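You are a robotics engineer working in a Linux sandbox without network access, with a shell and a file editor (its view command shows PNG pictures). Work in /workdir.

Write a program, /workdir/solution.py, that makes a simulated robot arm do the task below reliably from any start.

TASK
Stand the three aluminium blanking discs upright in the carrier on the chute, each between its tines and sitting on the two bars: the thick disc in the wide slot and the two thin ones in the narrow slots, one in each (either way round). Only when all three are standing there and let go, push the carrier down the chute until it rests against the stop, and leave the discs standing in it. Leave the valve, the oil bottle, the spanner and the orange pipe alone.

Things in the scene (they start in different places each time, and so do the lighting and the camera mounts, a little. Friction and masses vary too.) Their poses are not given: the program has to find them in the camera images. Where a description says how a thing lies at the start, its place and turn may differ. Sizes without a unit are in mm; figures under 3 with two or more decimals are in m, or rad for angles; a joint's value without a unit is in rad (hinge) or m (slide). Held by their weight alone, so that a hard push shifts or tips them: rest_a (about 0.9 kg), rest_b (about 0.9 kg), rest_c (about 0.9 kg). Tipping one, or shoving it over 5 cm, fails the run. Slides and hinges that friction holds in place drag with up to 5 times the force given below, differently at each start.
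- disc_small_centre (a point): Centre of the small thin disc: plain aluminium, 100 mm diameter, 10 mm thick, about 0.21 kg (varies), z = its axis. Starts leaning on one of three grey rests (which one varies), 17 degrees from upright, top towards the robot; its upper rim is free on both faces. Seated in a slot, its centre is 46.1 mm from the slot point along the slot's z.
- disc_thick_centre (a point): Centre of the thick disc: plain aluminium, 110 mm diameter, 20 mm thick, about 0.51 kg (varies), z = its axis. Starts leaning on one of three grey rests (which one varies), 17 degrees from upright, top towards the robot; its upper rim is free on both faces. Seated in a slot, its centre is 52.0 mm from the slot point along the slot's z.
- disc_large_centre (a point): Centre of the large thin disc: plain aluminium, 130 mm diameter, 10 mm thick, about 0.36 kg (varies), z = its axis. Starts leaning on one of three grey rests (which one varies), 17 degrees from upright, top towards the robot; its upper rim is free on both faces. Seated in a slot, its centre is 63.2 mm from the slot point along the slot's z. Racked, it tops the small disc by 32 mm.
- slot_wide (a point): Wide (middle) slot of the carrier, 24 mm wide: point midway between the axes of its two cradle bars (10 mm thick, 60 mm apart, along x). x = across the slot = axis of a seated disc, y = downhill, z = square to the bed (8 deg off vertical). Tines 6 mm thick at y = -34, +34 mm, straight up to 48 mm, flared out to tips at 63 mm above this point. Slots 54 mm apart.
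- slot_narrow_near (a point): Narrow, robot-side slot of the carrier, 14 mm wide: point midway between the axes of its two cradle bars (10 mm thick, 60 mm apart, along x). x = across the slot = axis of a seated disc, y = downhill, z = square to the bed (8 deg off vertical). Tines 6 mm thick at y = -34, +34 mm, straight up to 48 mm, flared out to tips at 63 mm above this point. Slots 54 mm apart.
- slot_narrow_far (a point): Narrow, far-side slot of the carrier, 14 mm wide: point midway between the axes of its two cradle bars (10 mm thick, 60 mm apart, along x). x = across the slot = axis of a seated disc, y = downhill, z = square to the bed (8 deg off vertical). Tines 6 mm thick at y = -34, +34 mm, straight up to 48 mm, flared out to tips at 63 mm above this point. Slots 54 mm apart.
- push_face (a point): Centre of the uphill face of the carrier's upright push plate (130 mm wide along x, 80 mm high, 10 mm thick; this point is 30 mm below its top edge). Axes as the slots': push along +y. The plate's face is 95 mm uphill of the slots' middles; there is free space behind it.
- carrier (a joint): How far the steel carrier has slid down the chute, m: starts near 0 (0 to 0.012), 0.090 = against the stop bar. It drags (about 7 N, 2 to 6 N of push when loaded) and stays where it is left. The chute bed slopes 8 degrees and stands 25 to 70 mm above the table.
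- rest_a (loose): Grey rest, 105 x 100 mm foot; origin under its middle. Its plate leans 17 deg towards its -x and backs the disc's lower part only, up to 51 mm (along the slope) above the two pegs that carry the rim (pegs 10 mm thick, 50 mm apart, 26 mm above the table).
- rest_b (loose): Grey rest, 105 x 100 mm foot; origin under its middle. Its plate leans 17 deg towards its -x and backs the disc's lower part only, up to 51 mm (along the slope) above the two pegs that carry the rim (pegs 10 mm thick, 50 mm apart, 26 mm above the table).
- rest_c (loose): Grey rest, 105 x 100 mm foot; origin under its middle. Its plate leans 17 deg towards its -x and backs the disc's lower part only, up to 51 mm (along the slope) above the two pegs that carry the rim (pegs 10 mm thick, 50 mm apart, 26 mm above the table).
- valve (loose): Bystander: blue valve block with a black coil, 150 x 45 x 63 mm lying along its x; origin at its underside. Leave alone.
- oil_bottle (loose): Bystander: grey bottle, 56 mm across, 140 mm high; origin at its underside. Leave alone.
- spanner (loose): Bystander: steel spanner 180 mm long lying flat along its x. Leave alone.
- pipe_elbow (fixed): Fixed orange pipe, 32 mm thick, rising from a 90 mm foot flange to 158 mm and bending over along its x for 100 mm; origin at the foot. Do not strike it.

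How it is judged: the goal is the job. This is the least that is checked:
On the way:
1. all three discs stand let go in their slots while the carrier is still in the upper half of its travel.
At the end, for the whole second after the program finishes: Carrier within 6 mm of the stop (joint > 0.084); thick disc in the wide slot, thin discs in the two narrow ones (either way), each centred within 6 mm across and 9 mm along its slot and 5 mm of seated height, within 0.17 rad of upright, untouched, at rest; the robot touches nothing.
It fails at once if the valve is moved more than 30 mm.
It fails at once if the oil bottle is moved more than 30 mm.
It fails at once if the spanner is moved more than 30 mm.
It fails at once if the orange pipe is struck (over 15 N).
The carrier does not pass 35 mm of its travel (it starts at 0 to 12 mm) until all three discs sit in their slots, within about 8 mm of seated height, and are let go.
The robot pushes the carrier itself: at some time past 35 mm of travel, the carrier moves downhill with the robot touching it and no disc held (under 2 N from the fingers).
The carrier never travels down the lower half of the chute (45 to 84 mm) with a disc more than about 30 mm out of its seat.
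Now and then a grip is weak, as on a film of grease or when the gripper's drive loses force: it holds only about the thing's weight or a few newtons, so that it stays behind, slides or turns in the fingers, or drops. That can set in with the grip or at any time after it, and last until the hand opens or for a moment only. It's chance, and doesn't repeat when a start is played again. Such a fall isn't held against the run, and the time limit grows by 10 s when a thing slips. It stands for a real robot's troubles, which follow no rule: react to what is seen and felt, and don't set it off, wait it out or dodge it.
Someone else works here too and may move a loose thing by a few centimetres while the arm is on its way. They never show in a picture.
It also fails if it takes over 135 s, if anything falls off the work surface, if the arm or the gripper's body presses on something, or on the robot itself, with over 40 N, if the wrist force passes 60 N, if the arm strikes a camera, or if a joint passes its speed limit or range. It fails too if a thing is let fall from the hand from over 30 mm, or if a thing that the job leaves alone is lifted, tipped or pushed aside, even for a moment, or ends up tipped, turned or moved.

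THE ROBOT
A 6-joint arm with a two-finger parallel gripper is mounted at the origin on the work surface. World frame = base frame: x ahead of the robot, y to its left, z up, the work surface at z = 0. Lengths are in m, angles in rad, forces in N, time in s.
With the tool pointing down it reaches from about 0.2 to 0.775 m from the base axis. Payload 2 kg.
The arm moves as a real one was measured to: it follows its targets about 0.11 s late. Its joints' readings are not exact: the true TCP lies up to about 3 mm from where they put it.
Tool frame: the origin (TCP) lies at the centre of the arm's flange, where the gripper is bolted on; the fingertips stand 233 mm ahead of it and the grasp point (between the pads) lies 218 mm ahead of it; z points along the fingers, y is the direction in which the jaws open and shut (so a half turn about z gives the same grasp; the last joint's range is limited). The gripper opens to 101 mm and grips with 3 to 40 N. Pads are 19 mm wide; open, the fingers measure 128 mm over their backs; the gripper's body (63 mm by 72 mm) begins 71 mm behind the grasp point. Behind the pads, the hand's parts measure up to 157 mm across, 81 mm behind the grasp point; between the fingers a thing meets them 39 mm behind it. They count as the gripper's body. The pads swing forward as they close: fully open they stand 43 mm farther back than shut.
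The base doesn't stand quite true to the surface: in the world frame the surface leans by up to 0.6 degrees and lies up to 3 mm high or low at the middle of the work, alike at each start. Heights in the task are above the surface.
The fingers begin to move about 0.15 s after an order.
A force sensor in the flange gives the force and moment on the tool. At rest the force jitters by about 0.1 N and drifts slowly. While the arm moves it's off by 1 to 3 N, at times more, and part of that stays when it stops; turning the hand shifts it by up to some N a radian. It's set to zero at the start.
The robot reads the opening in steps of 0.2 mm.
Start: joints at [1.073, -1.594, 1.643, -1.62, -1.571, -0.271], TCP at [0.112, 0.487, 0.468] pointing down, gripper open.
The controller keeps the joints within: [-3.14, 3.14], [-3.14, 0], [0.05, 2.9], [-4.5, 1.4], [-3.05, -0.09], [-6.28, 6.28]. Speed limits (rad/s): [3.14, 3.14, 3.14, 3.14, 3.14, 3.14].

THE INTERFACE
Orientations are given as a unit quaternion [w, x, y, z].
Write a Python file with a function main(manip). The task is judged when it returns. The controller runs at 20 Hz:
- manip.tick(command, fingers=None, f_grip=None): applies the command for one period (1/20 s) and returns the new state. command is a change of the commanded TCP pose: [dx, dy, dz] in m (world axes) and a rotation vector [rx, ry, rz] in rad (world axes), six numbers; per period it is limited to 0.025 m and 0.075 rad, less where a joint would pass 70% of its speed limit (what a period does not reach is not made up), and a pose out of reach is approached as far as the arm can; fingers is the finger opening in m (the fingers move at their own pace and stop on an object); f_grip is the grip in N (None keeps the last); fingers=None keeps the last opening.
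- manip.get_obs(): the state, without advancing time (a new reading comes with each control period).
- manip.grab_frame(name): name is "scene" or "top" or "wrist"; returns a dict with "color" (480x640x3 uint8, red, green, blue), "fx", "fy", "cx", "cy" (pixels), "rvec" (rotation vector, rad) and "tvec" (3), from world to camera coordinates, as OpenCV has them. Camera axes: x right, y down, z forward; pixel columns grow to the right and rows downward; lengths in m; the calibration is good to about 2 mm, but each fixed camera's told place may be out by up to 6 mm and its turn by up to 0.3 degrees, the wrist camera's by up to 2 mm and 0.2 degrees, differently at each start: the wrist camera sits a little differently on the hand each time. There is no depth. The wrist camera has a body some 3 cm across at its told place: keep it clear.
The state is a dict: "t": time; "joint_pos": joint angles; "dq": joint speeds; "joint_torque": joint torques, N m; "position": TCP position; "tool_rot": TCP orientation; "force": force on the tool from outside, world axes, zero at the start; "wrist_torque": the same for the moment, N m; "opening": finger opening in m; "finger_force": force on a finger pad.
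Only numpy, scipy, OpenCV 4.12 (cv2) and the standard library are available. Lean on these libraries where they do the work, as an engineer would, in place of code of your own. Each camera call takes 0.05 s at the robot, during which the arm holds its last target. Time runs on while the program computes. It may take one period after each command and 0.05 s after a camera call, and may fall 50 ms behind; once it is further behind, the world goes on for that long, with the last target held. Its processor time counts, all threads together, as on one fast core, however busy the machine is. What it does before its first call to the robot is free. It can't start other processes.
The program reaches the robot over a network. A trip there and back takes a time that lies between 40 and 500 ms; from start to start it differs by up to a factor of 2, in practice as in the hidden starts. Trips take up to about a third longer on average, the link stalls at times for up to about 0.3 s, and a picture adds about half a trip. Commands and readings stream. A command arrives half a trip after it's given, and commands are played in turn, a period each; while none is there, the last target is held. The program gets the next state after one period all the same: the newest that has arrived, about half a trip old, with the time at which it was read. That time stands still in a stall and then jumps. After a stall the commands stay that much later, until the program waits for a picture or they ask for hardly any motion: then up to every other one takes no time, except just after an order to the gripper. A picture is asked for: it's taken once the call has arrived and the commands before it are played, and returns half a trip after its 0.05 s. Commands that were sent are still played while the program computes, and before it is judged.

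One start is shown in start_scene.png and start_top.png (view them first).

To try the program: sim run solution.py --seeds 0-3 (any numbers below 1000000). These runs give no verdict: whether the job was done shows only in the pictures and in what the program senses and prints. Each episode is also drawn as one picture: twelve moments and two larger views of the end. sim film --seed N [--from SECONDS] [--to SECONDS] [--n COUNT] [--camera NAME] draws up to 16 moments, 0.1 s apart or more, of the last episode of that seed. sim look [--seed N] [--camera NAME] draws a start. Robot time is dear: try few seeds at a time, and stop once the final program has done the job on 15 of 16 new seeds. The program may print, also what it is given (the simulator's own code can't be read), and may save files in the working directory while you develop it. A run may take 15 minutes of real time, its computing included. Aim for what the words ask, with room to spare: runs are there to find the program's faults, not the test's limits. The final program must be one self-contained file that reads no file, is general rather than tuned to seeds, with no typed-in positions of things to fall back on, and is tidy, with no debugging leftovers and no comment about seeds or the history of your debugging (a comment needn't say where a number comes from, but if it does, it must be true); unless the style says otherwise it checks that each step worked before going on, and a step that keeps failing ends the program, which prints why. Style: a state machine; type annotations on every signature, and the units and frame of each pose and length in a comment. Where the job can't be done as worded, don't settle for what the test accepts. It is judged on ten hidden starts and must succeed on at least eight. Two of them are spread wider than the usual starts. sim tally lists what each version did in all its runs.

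View /workdir/start_scene.png

View /workdir/start_top.png

```bash
cd /workdir; ls -la; sim --help; sim run --help; sim look --help; sim film --help; nproc; python3 -V
```

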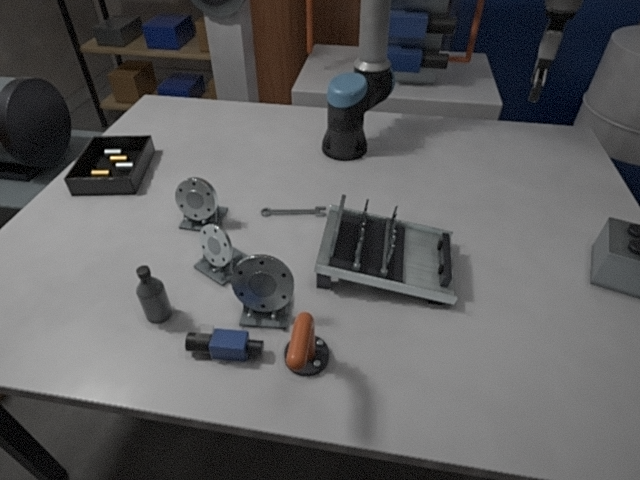

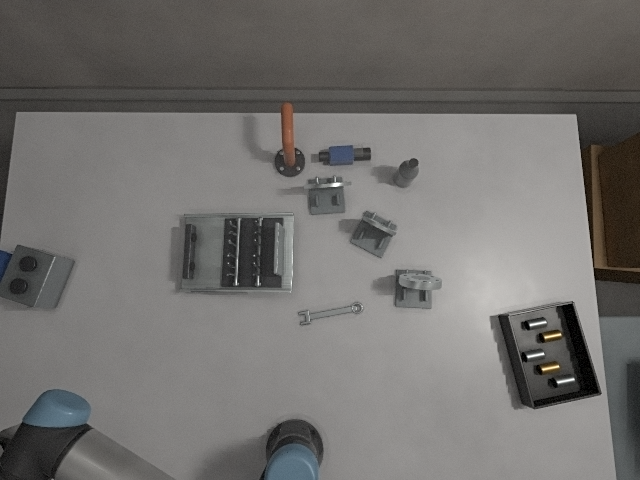

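```text
total 804
drwxr-xr-x  3 agent agent   4096 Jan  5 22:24 .
drwxr-xr-x 23 root  root    4096 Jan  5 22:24 ..
drwxr-xr-x  2 agent agent   4096 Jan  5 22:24 pics
-rw-r--r--  1 agent agent 427792 Jan  1  1970 start_scene.png
-rw-r--r--  1 agent agent 379620 Jan  1  1970 start_top.png
usage: sim [-h] {run,look,film,tally} ...

positional arguments:
  {run,look,film,tally}

options:
  -h, --help            show this help message and exit
usage: sim run [-h] [--seeds SEEDS] [--film] program

positional arguments:
  program

options:
  -h, --help     show this help message and exit
  --seeds SEEDS
  --film
usage: sim look [-h] [--seed SEED] [--camera CAMERA]

options:
  -h, --help       show this help message and exit
  --seed SEED
  --camera CAMERA
usage: sim film [-h] [--seed SEED] [--from START] [--to STOP] [--n N]
                [--camera CAMERA]

options:
  -h, --help       show this help message and exit
  --seed SEED
  --from START
  --to STOP
  --n N
  --camera CAMERA
4
Python 3.13.15
```

```bash
cd /workdir; mkdir -p d; cat > probe.py <<'E'
import numpy as np, cv2, pickle, time, os
def main(manip):
    s=manip.get_obs(); print(s)
    F={}
    for n in ("scene","top","wrist"):
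        f=manip.grab_frame(n); F[n]=f
        R=cv2.Rodrigues(np.array(f['rvec']))[0]
        print(n,{k:v for k,v in f.items() if k!='color'}, -R.T@np.array(f['tvec']), R, manip.get_obs()['t'])
    k=len(os.listdir('d'))
    pickle.dump((s,F),open('d/p%d_%d.pkl'%(k,int(abs(F['top']['tvec'][0])*1e6)),'wb'))
E
time sim run probe.py --seeds 0; for s in 1 2 3 4 5 6; do sim look --seed $s --camera top; done; ls pics d; python3 -c "import cv2,scipy,matplotlib"
```

```text
seed 0: ran (3.42 s)
  peaks (forces smoothed over 0.04 s; joint_speed as a share of its limit): {'wrist_N': 0.02, 'joint_speed': 0.0}
  printed:
    {'t': 0.0, 'joint_pos': array([ 1.072704, -1.5939  ,  1.6434  , -1.6203  , -1.5708  , -0.271308]), 'dq': array([ 1.66202638e-03, -9.95462149e-04, -3.58074296e-03, -1.21578316e-03,
           -2.65269562e-03, -9.90523607e-05]), 'joint_torque': array([ 2.73329379e-01, -2.14927599e+01, -2.25066465e+01, -2.45912685e+00,
           -3.25221759e-03,  2.12282615e-02]), 'position': array([0.11241532, 0.48719148, 0.46849387]), 'tool_rot': array([9.74736046e-07, 7.82574392e-01, 6.22557083e-01, 2.40751065e-06]), 'force': array([0., 0., 0.]), 'wrist_torque': array([-4.90049063e-05, -6.89514688e-04,  4.17094606e-04]), 'finger_force': 0.0, 'opening': 0.10080000000000001}
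    scene {'fx': 437.6289281090509, 'fy': 437.6289281090509, 'cx': 314.64208902262, 'cy': 236.81694345122546, 'rvec': array([ 1.61349499,  1.92823203, -0.80189209]), 'tvec': array([ 0.11162574, -0.30888899,  1.45042016])} [1.24928949 0.10589991 0.79978267] [[-0.17495871  0.98457006  0.00335399]
     [ 0.69184867  0.12536425 -0.7110761 ]
     [-0.70052471 -0.1220885  -0.70310705]] 0.5
    top {'fx': 433.71015280965275, 'fy': 433.71015280965275, 'cx': 309.38938102479784, 'cy': 240.39839600287738, 'rvec': array([ 2.08312655, -2.13853278,  0.22620343]), 'tvec': array([-0.01806946,  0.56748901,  1.12201452])} [ 0.31901389 -0.02703231  1.21605355] [[-2.61919143e-02 -9.99656812e-01 -4.91744838e-04]
     [-9.77432391e-01  2.57127577e-02 -2.09677788e-01]
     [ 2.09618473e-01 -5.01121530e-03 -9.77770415e-01]] 1.1667
    wrist {'fx': 420.5414778849, 'fy': 420.5414778849, 'cx': 316.75766569456005, 'cy': 236.11751962096432, 'rvec': array([-2.71342595,  0.30716857,  0.06407298]), 'tvec': array([0.02255661, 0.37708138, 0.61112114])} [0.10994059 0.58065892 0.40855417] [[ 9.74701938e-01 -2.23508624e-01  1.62419684e-04]
     [-2.04804646e-01 -8.92844022e-01  4.01104236e-01]
     [-8.95052403e-02 -3.90990341e-01 -9.16032404e-01]] 1.875
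1 run
picture: /workdir/pics/look_1.png
picture: /workdir/pics/look_2.png
picture: /workdir/pics/look_3.png
picture: /workdir/pics/look_4.png
picture: /workdir/pics/look_5.png
picture: /workdir/pics/look_6.png
d:
p0_18069.pkl

pics:
look_1.png
look_2.png
look_3.png
look_4.png
look_5.png
look_6.png

real	0m4.201s
user	0m0.025s
sys	0m0.003s
Traceback (most recent call last):
  File "<string>", line 1, in <module>
    import cv2,scipy,matplotlib
ModuleNotFoundError: No module named 'matplotlib'
```

```bash
cd /workdir; python3 -c "
import cv2,numpy as np,pickle,glob
I=[cv2.imread(f'pics/look_{i}.png') for i in range(1,7)];print(I[0].shape)
cv2.imwrite('m.png',np.vstack([np.hstack(I[:3]),np.hstack(I[3:])]))
s,F=pickle.load(open(glob.glob('d/p0*')[0],'rb'))
cv2.imwrite('m2.png',np.hstack([F[k]['color'][...,::-1] for k in F]))
"
```

View /workdir/m.png

View /workdir/m2.png

```text
(480, 640, 3)
```

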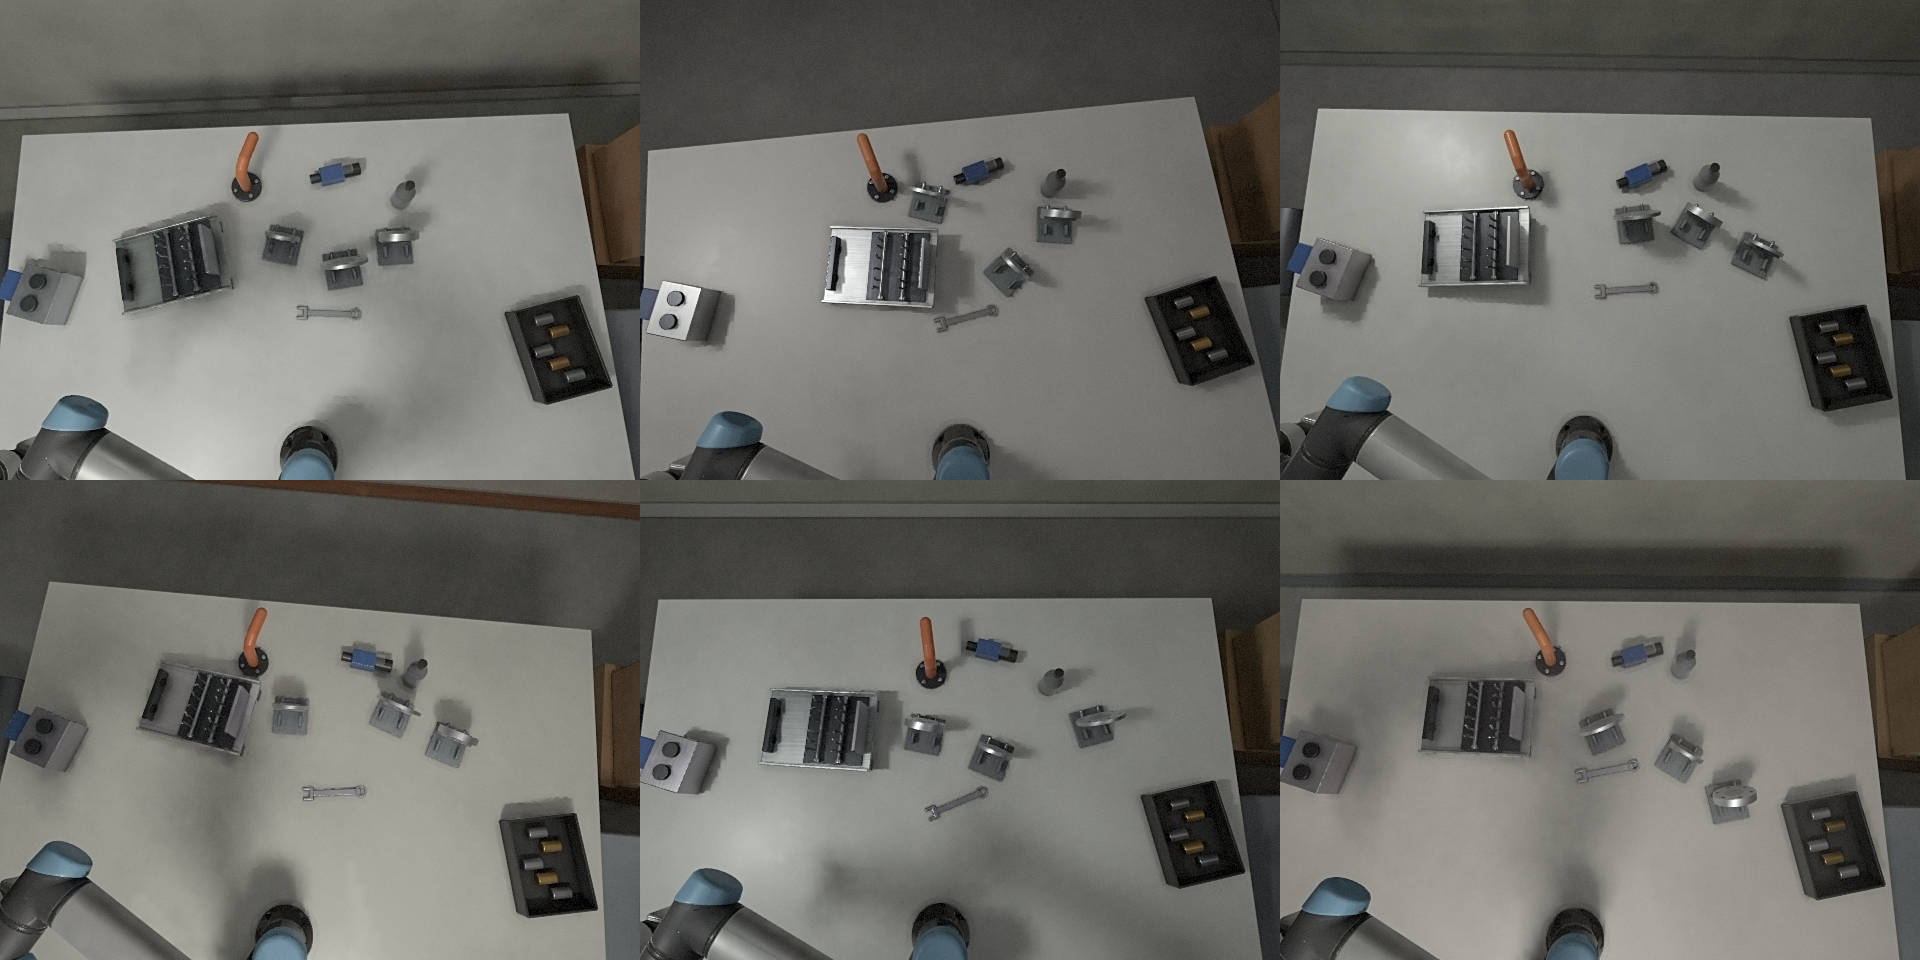

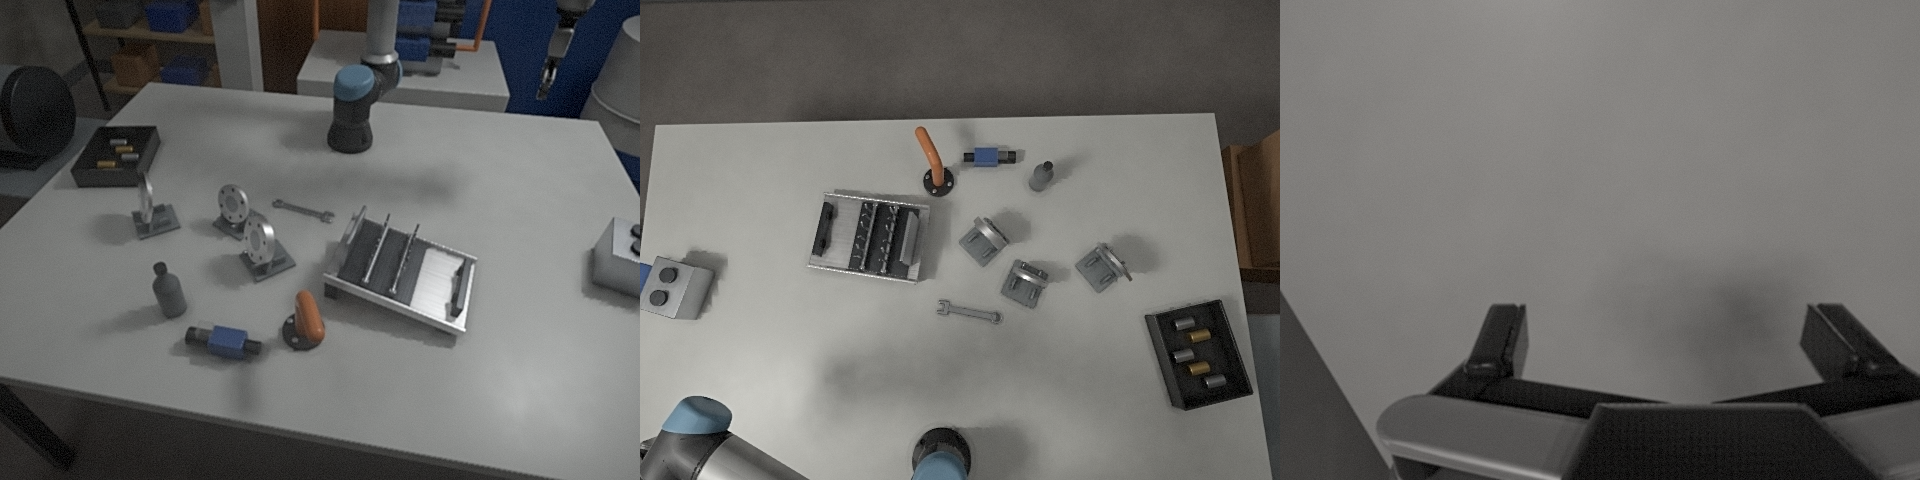

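```bash
cd /workdir; cat > probe.py <<'E'
import numpy as np, cv2, pickle, time, os
from scipy.spatial.transform import Rotation as Rot
def main(manip):
    s=manip.get_obs()
    q=s['tool_rot']; st={'p':s['position'].copy(),'R':Rot.from_quat([*q[1:],q[0]])}
    L=[]
    def shot(n):
        f=manip.grab_frame(n); s=manip.tick(np.zeros(6)); L.append((n,f,s)); print(len(L)-1,n,s['t'],s['position']-st['p'],s['force'].round(2),s['opening'],s['finger_force']); return f
    def go(p,R,fing=None):
        d=p-st['p']; r=(R*st['R'].inv()).as_rotvec()
        n=int(max(np.linalg.norm(d)/.010,np.linalg.norm(r)/.04,10))
        u=np.linspace(0,1,n+1); u=np.diff(u*u*(3-2*u))
        for a in u: manip.tick(np.r_[d*a,r*a],fing)
        for i in range(6): manip.tick(np.zeros(6))
        st['p']=p;st['R']=R
    top=shot('top'); shot('scene')
    def px(u,v,z):
        R=cv2.Rodrigues(top['rvec'])[0]; c=-R.T@top['tvec']; d=R.T@[(u-top['cx'])/top['fx'],(v-top['cy'])/top['fy'],1]
        return c+d*(z-c[2])/d[2]
    def view(t,az,tilt,dist,fing=None):
        # az: direction from target to camera; tilt of the sight line from vertical
        a=np.radians(az); k=np.radians(tilt)
        x=np.array([np.cos(a),np.sin(a),0]); z=np.array([0,0,-1.]); y=np.cross(z,x)
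        R=Rot.from_matrix(np.c_[x,y,z])*Rot.from_rotvec([0,-(k-np.radians(14)),0])
        c=t+dist*(x*np.sin(k)-z*np.cos(k))
        p=c-R.apply([.0905,-.0234,.06]); print('tip',p+R.apply([0,0,.2]))
        go(p,R,fing); shot('wrist')
    ch=px(237,238,.07); print(ch)
    for v in [(90,10,.36),(90,35,.28),(90,0,.25),(180,5,.3),(180,40,.3),(135,40,.28),(0,30,.28),(-45,35,.28),(-90,35,.3)]: view(ch,*v)
    r=px(463,267,.05); print(r)
    for v in [(-90,30,.28),(-35,40,.28),(55,35,.28),(55,5,.27),(145,30,.28)]: view(r,*v)
    r=px(365,262,.05)
    for v in [(90,10,.36),(0,35,.3)]: view(r,*v)
    go(st['p']+[0,0,.08],st['R'],.04); go(st['p'],st['R']);shot('wrist')
    go(st['p'],st['R'],.0); go(st['p'],st['R']);shot('wrist')
    pickle.dump(L,open('d/survey0.pkl','wb'))
E
sim run probe.py --seeds 0
cat > dev.py <<'E'
import cv2,numpy as np,pickle
def grid(I,n,name='m.png'):
    I=list(I)
    while len(I)%n: I.append(np.zeros_like(I[0]))
    cv2.imwrite(name,np.vstack([np.hstack(I[i:i+n]) for i in range(0,len(I),n)]))
def bgr(f): return np.ascontiguousarray(f['color'][...,::-1])
E
python3 -c "
from dev import *
L=pickle.load(open('d/survey0.pkl','rb'))
grid([bgr(l[1]) for l in L[2:11]],3);grid([bgr(l[1]) for l in L[11:]],3,'m2.png')"
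```

View /workdir/m.png

View /workdir/m2.png

```text
seed 0: ran (50.38 s)
  peaks (forces smoothed over 0.04 s; joint_speed as a share of its limit): {'wrist_N': 1.91, 'joint_speed': 0.48}
  printed:
    0 top 0.55 [0. 0. 0.] [-0.07 -0.31 -0.12] 0.10080000000000001 0.0
    1 scene 1.35 [0. 0. 0.] [ 0.22 -0.33  0.19] 0.10080000000000001 0.0
    [0.576496  0.1627347 0.07     ]
    tip [0.599896   0.1447344  0.27855886]
    2 wrist 5.375 [6.98755600e-07 2.63644445e-06 4.58447867e-07] [-2.2   0.6  -0.01] 0.10080000000000001 0.0
    tip [0.599896   0.18867556 0.20109361]
    3 wrist 7.2417 [-8.11263303e-07  3.53283559e-06  1.94100062e-06] [-2.04 -0.25 -2.84] 0.10080000000000001 0.0
    tip [0.599896   0.108792   0.16226467]
    4 wrist 9.3417 [5.25142538e-07 1.53903178e-06 3.63845610e-06] [-1.84  0.45  1.44] 0.10080000000000001 0.0
    tip [0.61783425 0.1861347  0.21642472]
    5 wrist 12.3417 [ 1.66932149e-06  3.16179343e-06 -2.37654900e-08] [-8.23 -7.52  0.32] 0.10080000000000001 0.0
    tip [0.52637254 0.1861347  0.21365476]
    6 wrist 14.4417 [ 2.46865012e-06 -7.02928049e-07 -2.35138032e-06] [-7.78 -6.85 -3.26] 0.10080000000000001 0.0
    tip [0.56669005 0.20563324 0.19833387]
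    7 wrist 16.4667 [-1.42247721e-06  2.76718503e-06 -4.06038838e-06] [-6.58 -2.56 -3.28] 0.10080000000000001 0.0
    tip [0.59091259 0.1393347  0.20285566]
    8 wrist 20.4083 [-1.30886311e-06  4.27393427e-06 -1.95608542e-06] [ 4.76 -6.06 -1.85] 0.10080000000000001 0.0
    tip [0.57829266 0.12784544 0.20109361]
    9 wrist 22.4167 [ 4.00823984e-07 -1.82279944e-06 -3.67658496e-06] [  3.13 -11.11  -2.36] 0.10080000000000001 0.0
    tip [0.553096   0.12532231 0.21747665]
    10 wrist 24.525 [-5.87660192e-07  4.07347126e-06 -4.59730864e-06] [ -0.9  -13.2   -3.29] 0.10080000000000001 0.0
    [ 0.4842366 -0.447754   0.05     ]
    tip [ 0.4608366  -0.46217059  0.18285566]
    11 wrist 28.4167 [-1.56126749e-06  7.01941766e-08 -3.66688273e-06] [ -1.54 -13.08  -1.69] 0.10080000000000001 0.0
    tip [ 0.50134283 -0.48829804  0.17833387]
    12 wrist 30.6417 [-6.21993104e-08  1.76243729e-06  6.02855663e-07] [ 3.99 -9.79 -3.15] 0.10080000000000001 0.0
    tip [ 0.51828382 -0.43992618  0.18109361]
    13 wrist 33.6 [ 3.56452114e-06  2.91539344e-06 -1.89727029e-06] [ 2.35 -1.73 -2.82] 0.10080000000000001 0.0
    tip [ 0.4781944  -0.49717981  0.16653888]
    14 wrist 35.525 [-8.39127631e-07  3.06921487e-06  1.43221110e-07] [ 2.43 -0.72  0.73] 0.10080000000000001 0.0
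    tip [ 0.48584891 -0.42031683  0.18285566]
    15 wrist 38.5833 [-2.58789296e-06 -1.09033413e-07  4.26621609e-06] [-6.99 -3.95 -2.19] 0.10080000000000001 0.0
    tip [ 0.52833743 -0.20066807  0.25855886]
    16 wrist 40.8833 [-1.40462930e-06  3.74270362e-06 -1.06251742e-06] [-1.93  0.88  0.7 ] 0.10080000000000001 0.0
    tip [ 0.54234982 -0.20606777  0.19747665]
    17 wrist 43.875 [ 1.98390641e-06  4.89019054e-06 -4.47221097e-06] [ 4.66 -6.84 -2.61] 0.10080000000000001 0.0
    18 wrist 46.325 [-3.66087442e-06 -7.24952261e-07 -2.67514605e-06] [ 4.95 -7.13 -3.17] 0.04 0.0
    19 wrist 48.6583 [-2.34591904e-06 -1.45172504e-06 -1.91400426e-06] [ 4.82 -6.96 -3.05] -0.0 0.0
seed 0 drawn, picture: /workdir/pics/film_2_0.png
1 run
```

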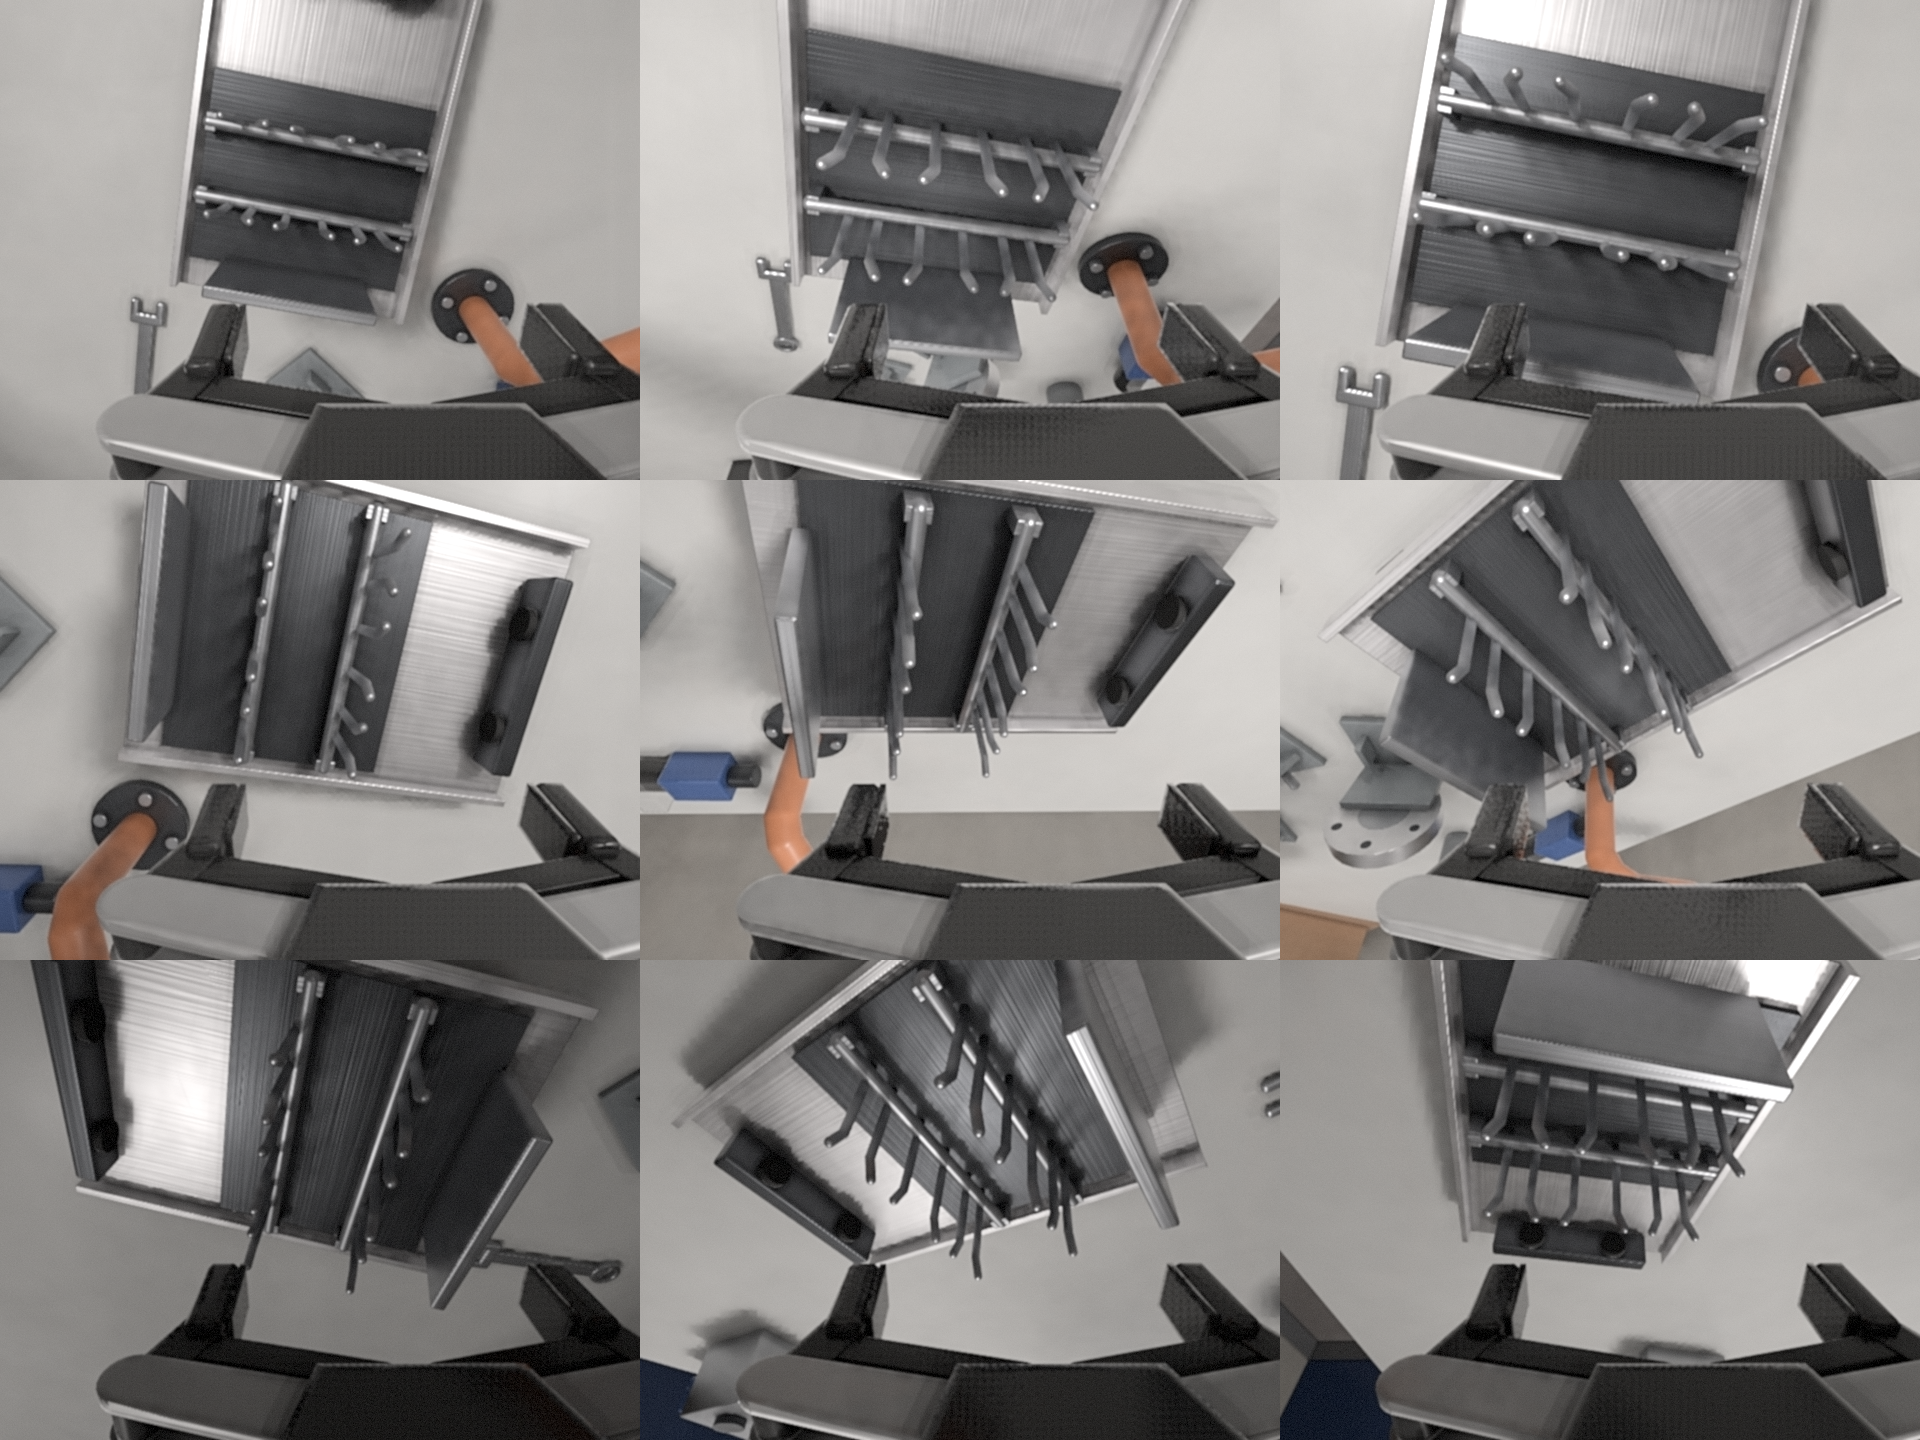

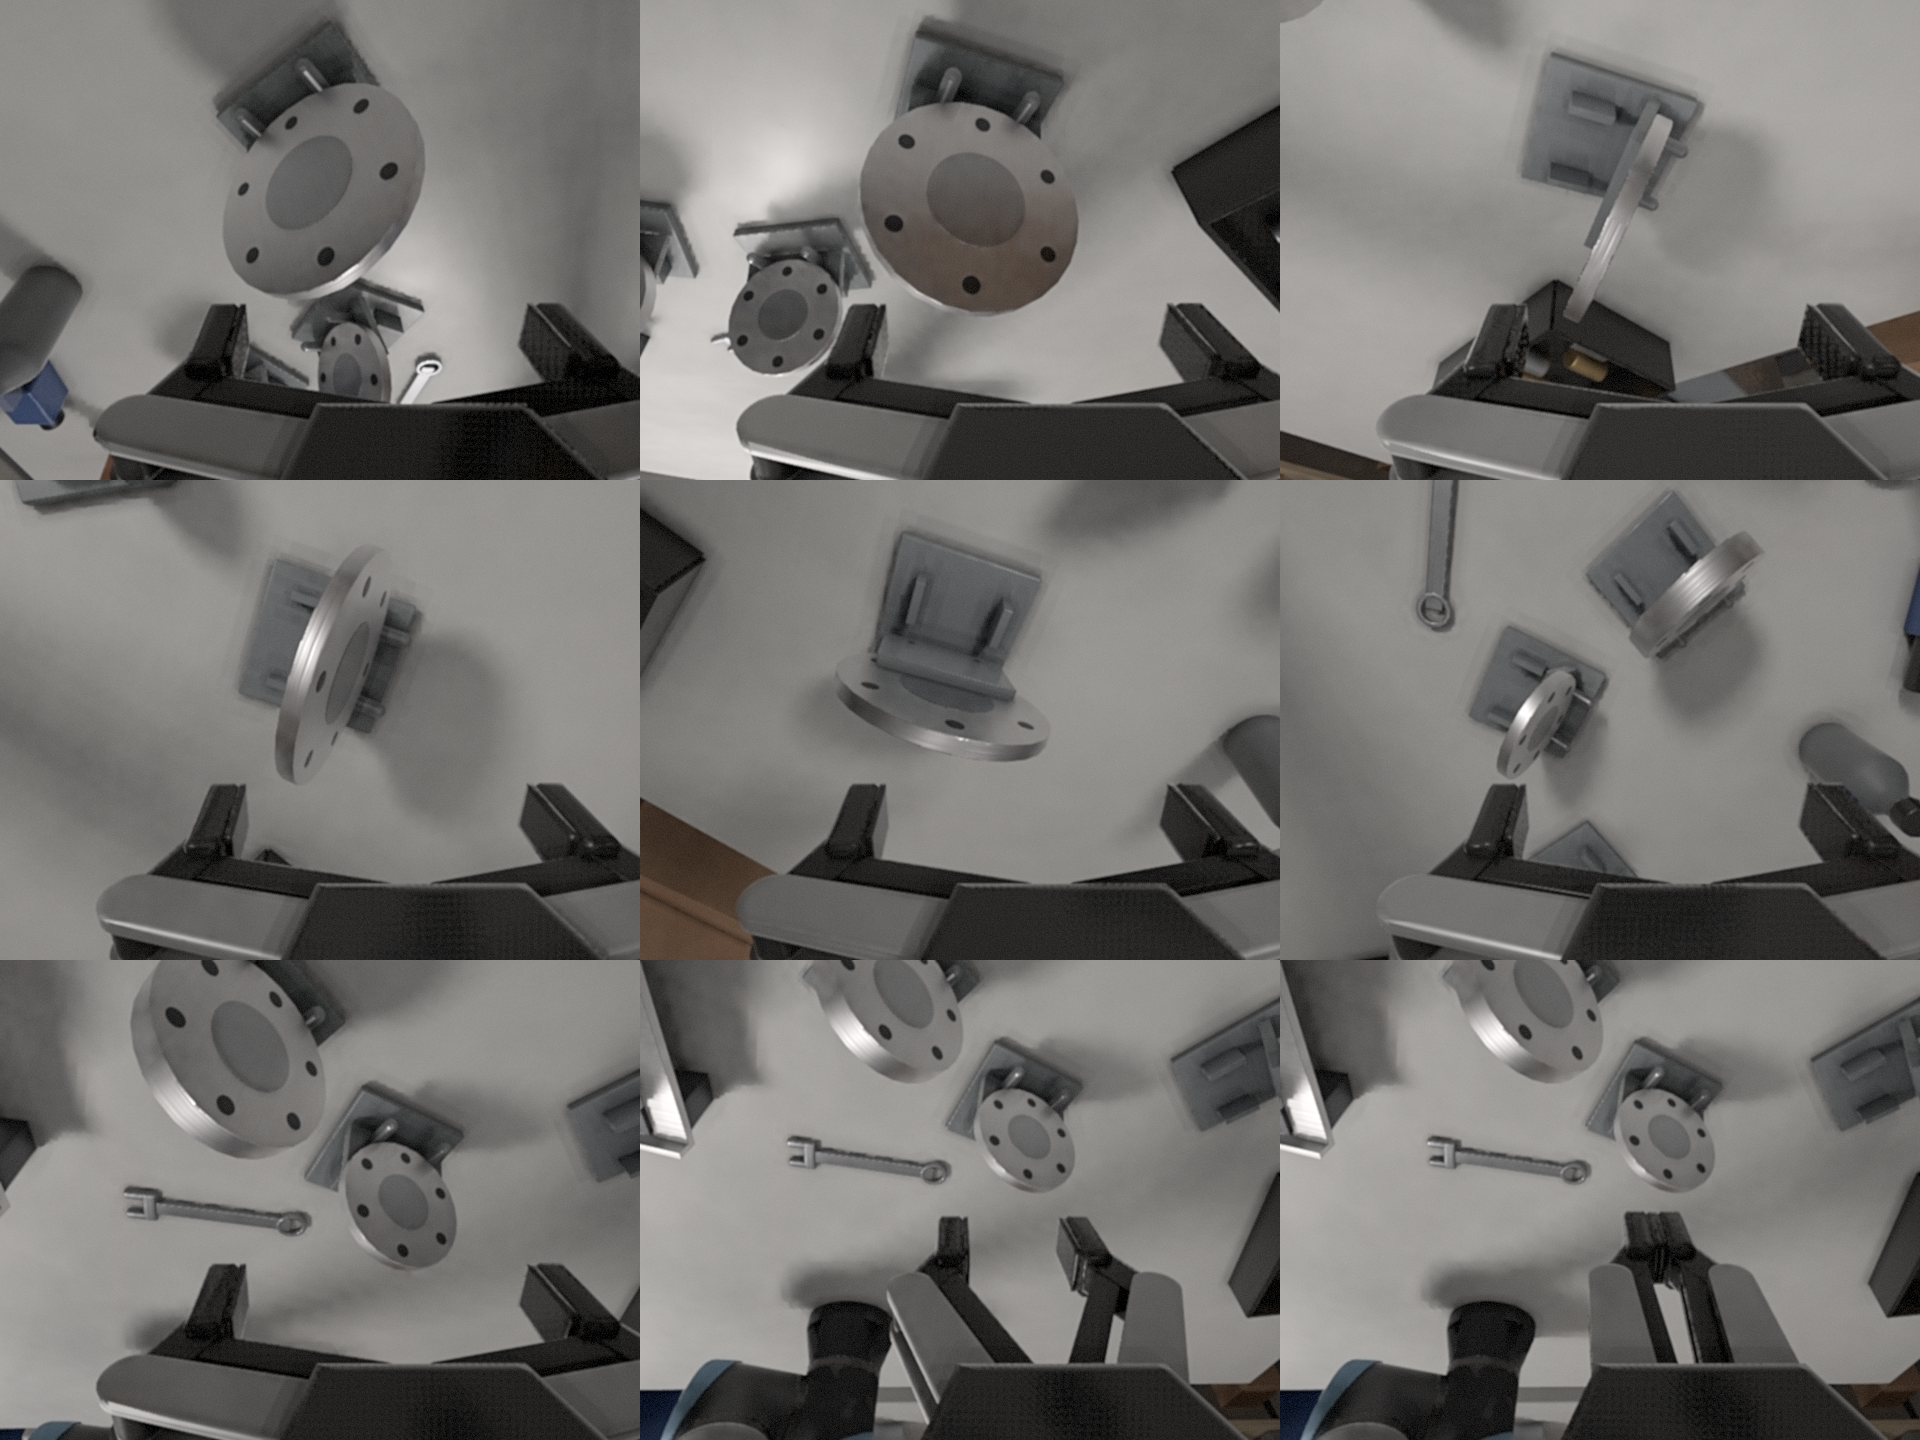

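```bash
cd /workdir; cat > tri.py <<'E'
from dev import *
from scipy.spatial.transform import Rotation as Rot
np.set_printoptions(precision=1,suppress=True)
L=pickle.load(open('d/survey0.pkl','rb'))
for i in (2,5,10,13):
    _,f,s=L[i];q=s['tool_rot'];T=Rot.from_quat([*q[1:],q[0]]);R=cv2.Rodrigues(f['rvec'])[0]
    print(1000*T.inv().apply(-R.T@f['tvec']-s['position']),(T.inv()*Rot.from_matrix(R.T)).as_euler('ZXY',degrees=True)*10)
def tri(o):
    A=np.zeros((3,3));b=np.zeros(3);Ls=[]
    for i,(u,v) in o.items():
        f=L[i][1];u%=640;v%=480;R=cv2.Rodrigues(f['rvec'])[0];c=-R.T@f['tvec'];d=R.T@[(u-f['cx'])/f['fx'],(v-f['cy'])/f['fy'],1];d/=np.linalg.norm(d)
        P=np.eye(3)-np.outer(d,d);A+=P;b+=P@c;Ls.append((P,c))
    x=np.linalg.solve(A,b);return x*1000,np.array([np.linalg.norm(P@(x-c))*1000 for P,c in Ls])
d={3:[(822,163),(884,175),(923,180),(1002,193),(1038,198),(1093,206)],4:[(1445,60),(1514,73),(1560,81),(1651,98),(1694,106),(1762,121)],10:[(1489,1215),(1536,1219),(1565,1222),(1625,1229),(1653,1232),(1695,1237)],5:[(407,532),(394,591),(386,627),(371,696),(364,728),(352,772)]}
u={3:[(822,270),(874,278),(906,281),(974,289),(1005,292),(1051,298)],4:[(1416,215),(1485,229),(1529,237),(1621,255),(1664,263),(1733,277)],10:[(1487,1138),(1545,1146),(1583,1150),(1657,1158),(1690,1163),(1741,1172)]}
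D=np.array([tri({k:v[i] for k,v in d.items()})[0] for i in range(6)]);U=np.array([tri({k:v[i] for k,v in u.items()})[0] for i in range(6)])
x=D[5]-D[0]+U[5]-U[0];yaw=np.arctan2(x[1],x[0]);R=Rot.from_euler('ZX',[yaw,-np.radians(8)]);o=(D.mean(0)+U.mean(0))/2-R.apply([0,0,63]);print(o,np.degrees(yaw))
print(R.inv().apply(D-o),R.inv().apply(U-o))
P=dict(cdn={2:(214,67),3:(808,29),4:(1458,34),6:(1093,510)},cdf={2:(436,110),3:(1121,89),4:(1763,94),9:(792,1051)},cuf={2:(393,291),4:(1712,355),8:(532,1017)},
pn={2:(202,296),4:(1402,357),5:(147,483),10:(1793,1085)},pf={2:(375,324),3:(1020,361),5:(128,740),10:(1494,1037)},
rnu={2:(170,283),4:(1376,343),7:(1319,636)},rfu={2:(405,323),5:(119,757),8:(598,1010)},rnd={5:(590,539),6:(1277,515),8:(76,1190)},rfd={5:(503,804),9:(672,1118)},
snd={5:(573,580),6:(1234,581),8:(79,1178)},snu={5:(555,577),6:(1217,586),8:(96,1180),10:(1644,1268)},sfd={5:(509,776),6:(1124,725),9:(714,1161)},sfu={5:(494,774),6:(1112,726),9:(724,1171),10:(1494,1254)},
b1={5:(520,624),6:(1165,612),9:(847,1228),10:(1613,1243)},b2={5:(488,728),6:(1115,690),9:(774,1172),10:(1533,1235)})
for k,v in P.items():
    p,e=tri(v);print(k,R.inv().apply(p-o),e)
P=dict(A={13:(1552,53),14:(274,558),15:(1041,574)},B={13:(1522,177),14:(239,692),15:(902,532)},C={13:(1700,101),14:(419,606),12:(918,30),11:(216,113)},D={14:(371,732),12:(1063,78),11:(334,27)})
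Q={k:tri(v) for k,v in P.items()};print(Q)
Q={k:v[0] for k,v in Q.items()}
x=Q['C']+Q['D']-Q['A']-Q['B'];yaw=np.arctan2(x[1],x[0]);o=sum(Q.values())/4;o[2]=0;R=Rot.from_euler('Z',yaw);print(o,np.degrees(yaw))
H=[{11:(291,122),12:(982,124)},{11:(361,106),12:(1047,177),14:(335,738)},{11:(388,171),12:(1048,254),14:(309,758)},{11:(326,257),12:(971,285),14:(320,681)},{11:(252,255),12:(893,223),14:(367,586)},{11:(243,188),12:(906,141),14:(384,598)}]
H=np.array([R.inv().apply(tri(h)[0]-o) for h in H]);print(H,H.mean(0),np.linalg.norm(H-H.mean(0),axis=1))
P=dict(peg1={11:(243,115),12:(953,76),13:(1682,152),14:(406,637)},peg2={11:(304,67),12:(1031,100),13:(1653,204),14:(379,711)},pl={13:(1585,245),15:(878,657)},pl2={13:(1648,100),15:(1014,690)})
for k,v in P.items():
    p,e=tri(v);print(k,R.inv().apply(p-o),e)
E
python3 tri.py; python3 -c "
from dev import *
L=pickle.load(open('d/survey0.pkl','rb'))
def c(i,x,y,w=240,h=180): return cv2.resize(bgr(L[i][1])[y:y+h,x:x+w],(960,720),interpolation=cv2.INTER_CUBIC)
grid([c(13,200,40,280,210),c(15,180,40,280,210),c(0,150,150),c(0,290,170),c(1,100,150),c(5,380,80,260,230)],2)"
```

View /workdir/m.png

```text
[ 90.5 -23.4  60. ] [ 899.3 -236.5    0.1]
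[ 90.5 -23.4  60. ] [ 899.4 -236.5    0.1]
[ 90.5 -23.5  59.9] [ 899.  -236.5    0.2]
[ 90.5 -23.4  59.9] [ 899.6 -236.5   -0.1]
[570.1 152.5  95.1] -16.930736641633413
[[-31.3  25.7  74.1]
 [-22.1  33.9  52. ]
 [-13.5  37.4  44.8]
 [  5.8  35.5  54.7]
 [ 13.6  31.5  67.5]
 [ 22.4  23.2  91.3]] [[-14.4 -31.2  72.3]
 [ -8.8 -30.3  52.6]
 [ -3.9 -29.9  45.1]
 [ 10.4 -31.1  52.1]
 [ 16.8 -31.7  63.5]
 [ 25.  -33.   86. ]]
cdn [-100.    67.2  -35.9] [1.  0.7 0.7 1.4]
cdf [ 87.8  87.8 -32.4] [0.3 0.3 0.5 0.3]
cuf [104.  -74.6 -27.3] [0.5 0.3 0.2]
pn [-52.4 -95.7  46.3] [0.3 0.6 1.6 1.7]
pf [ 73.  -80.2  49.7] [1.2 1.  0.7 2.2]
rnu [ -91.7 -123.3  -27.7] [0.6 0.5 0.2]
rfu [118.5 -97.5 -17.3] [2.1 2.3 0.8]
rnd [-126.8  183.8  -28.2] [2.5 2.5 2. ]
rfd [ 87.7 209.5 -26.4] [0.6 0.6]
snd [-91.7 168.   -6.3] [2.5 1.7 1.4]
snu [-87.8 153.6  -1.4] [1.  2.1 2.1 3.8]
sfd [ 54.9 187.   -5.9] [1.9 1.5 1.2]
sfu [ 51.8 168.4   5.2] [3.7 6.2 3.5 3.3]
b1 [-54.6 152.1 -17.3] [1.6 3.3 2.8 0.8]
b2 [ 23.3 160.4 -14.8] [3.  2.6 1.7 1.8]
{'A': (array([ 492.4, -384.4,    7.6]), array([1.5, 0.7, 1.9])), 'B': (array([ 415.2, -444.4,   12.7]), array([0.8, 1.7, 2.4])), 'C': (array([ 555.5, -468.3,   12.4]), array([1.4, 2. , 1.3, 2. ])), 'D': (array([ 477.2, -525.5,   15.2]), array([2.3, 2.5, 4.5]))}
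[ 485.1 -455.7    0. ] -52.83611643364004
[[ 26.1  -1.   48.3]
 [ 19.7 -44.4  74.4]
 [  4.4 -45.1 121.4]
 [ -4.   -2.4 145.4]
 [  4.   41.4 122.1]
 [ 19.8  41.9  74.6]] [11.7 -1.6 97.7] [51.5 49.4 50.1 50.2 50.  49.9]
peg1 [46.3 24.3 40.2] [1.9 0.8 0.4 1.9]
peg2 [ 46.3 -25.4  39.9] [1.6 0.2 1.6 1.9]
pl [ -0.1 -42.6  78.4] [0. 0.]
pl2 [10.9 54.7 51.1] [3.7 3.7]
```

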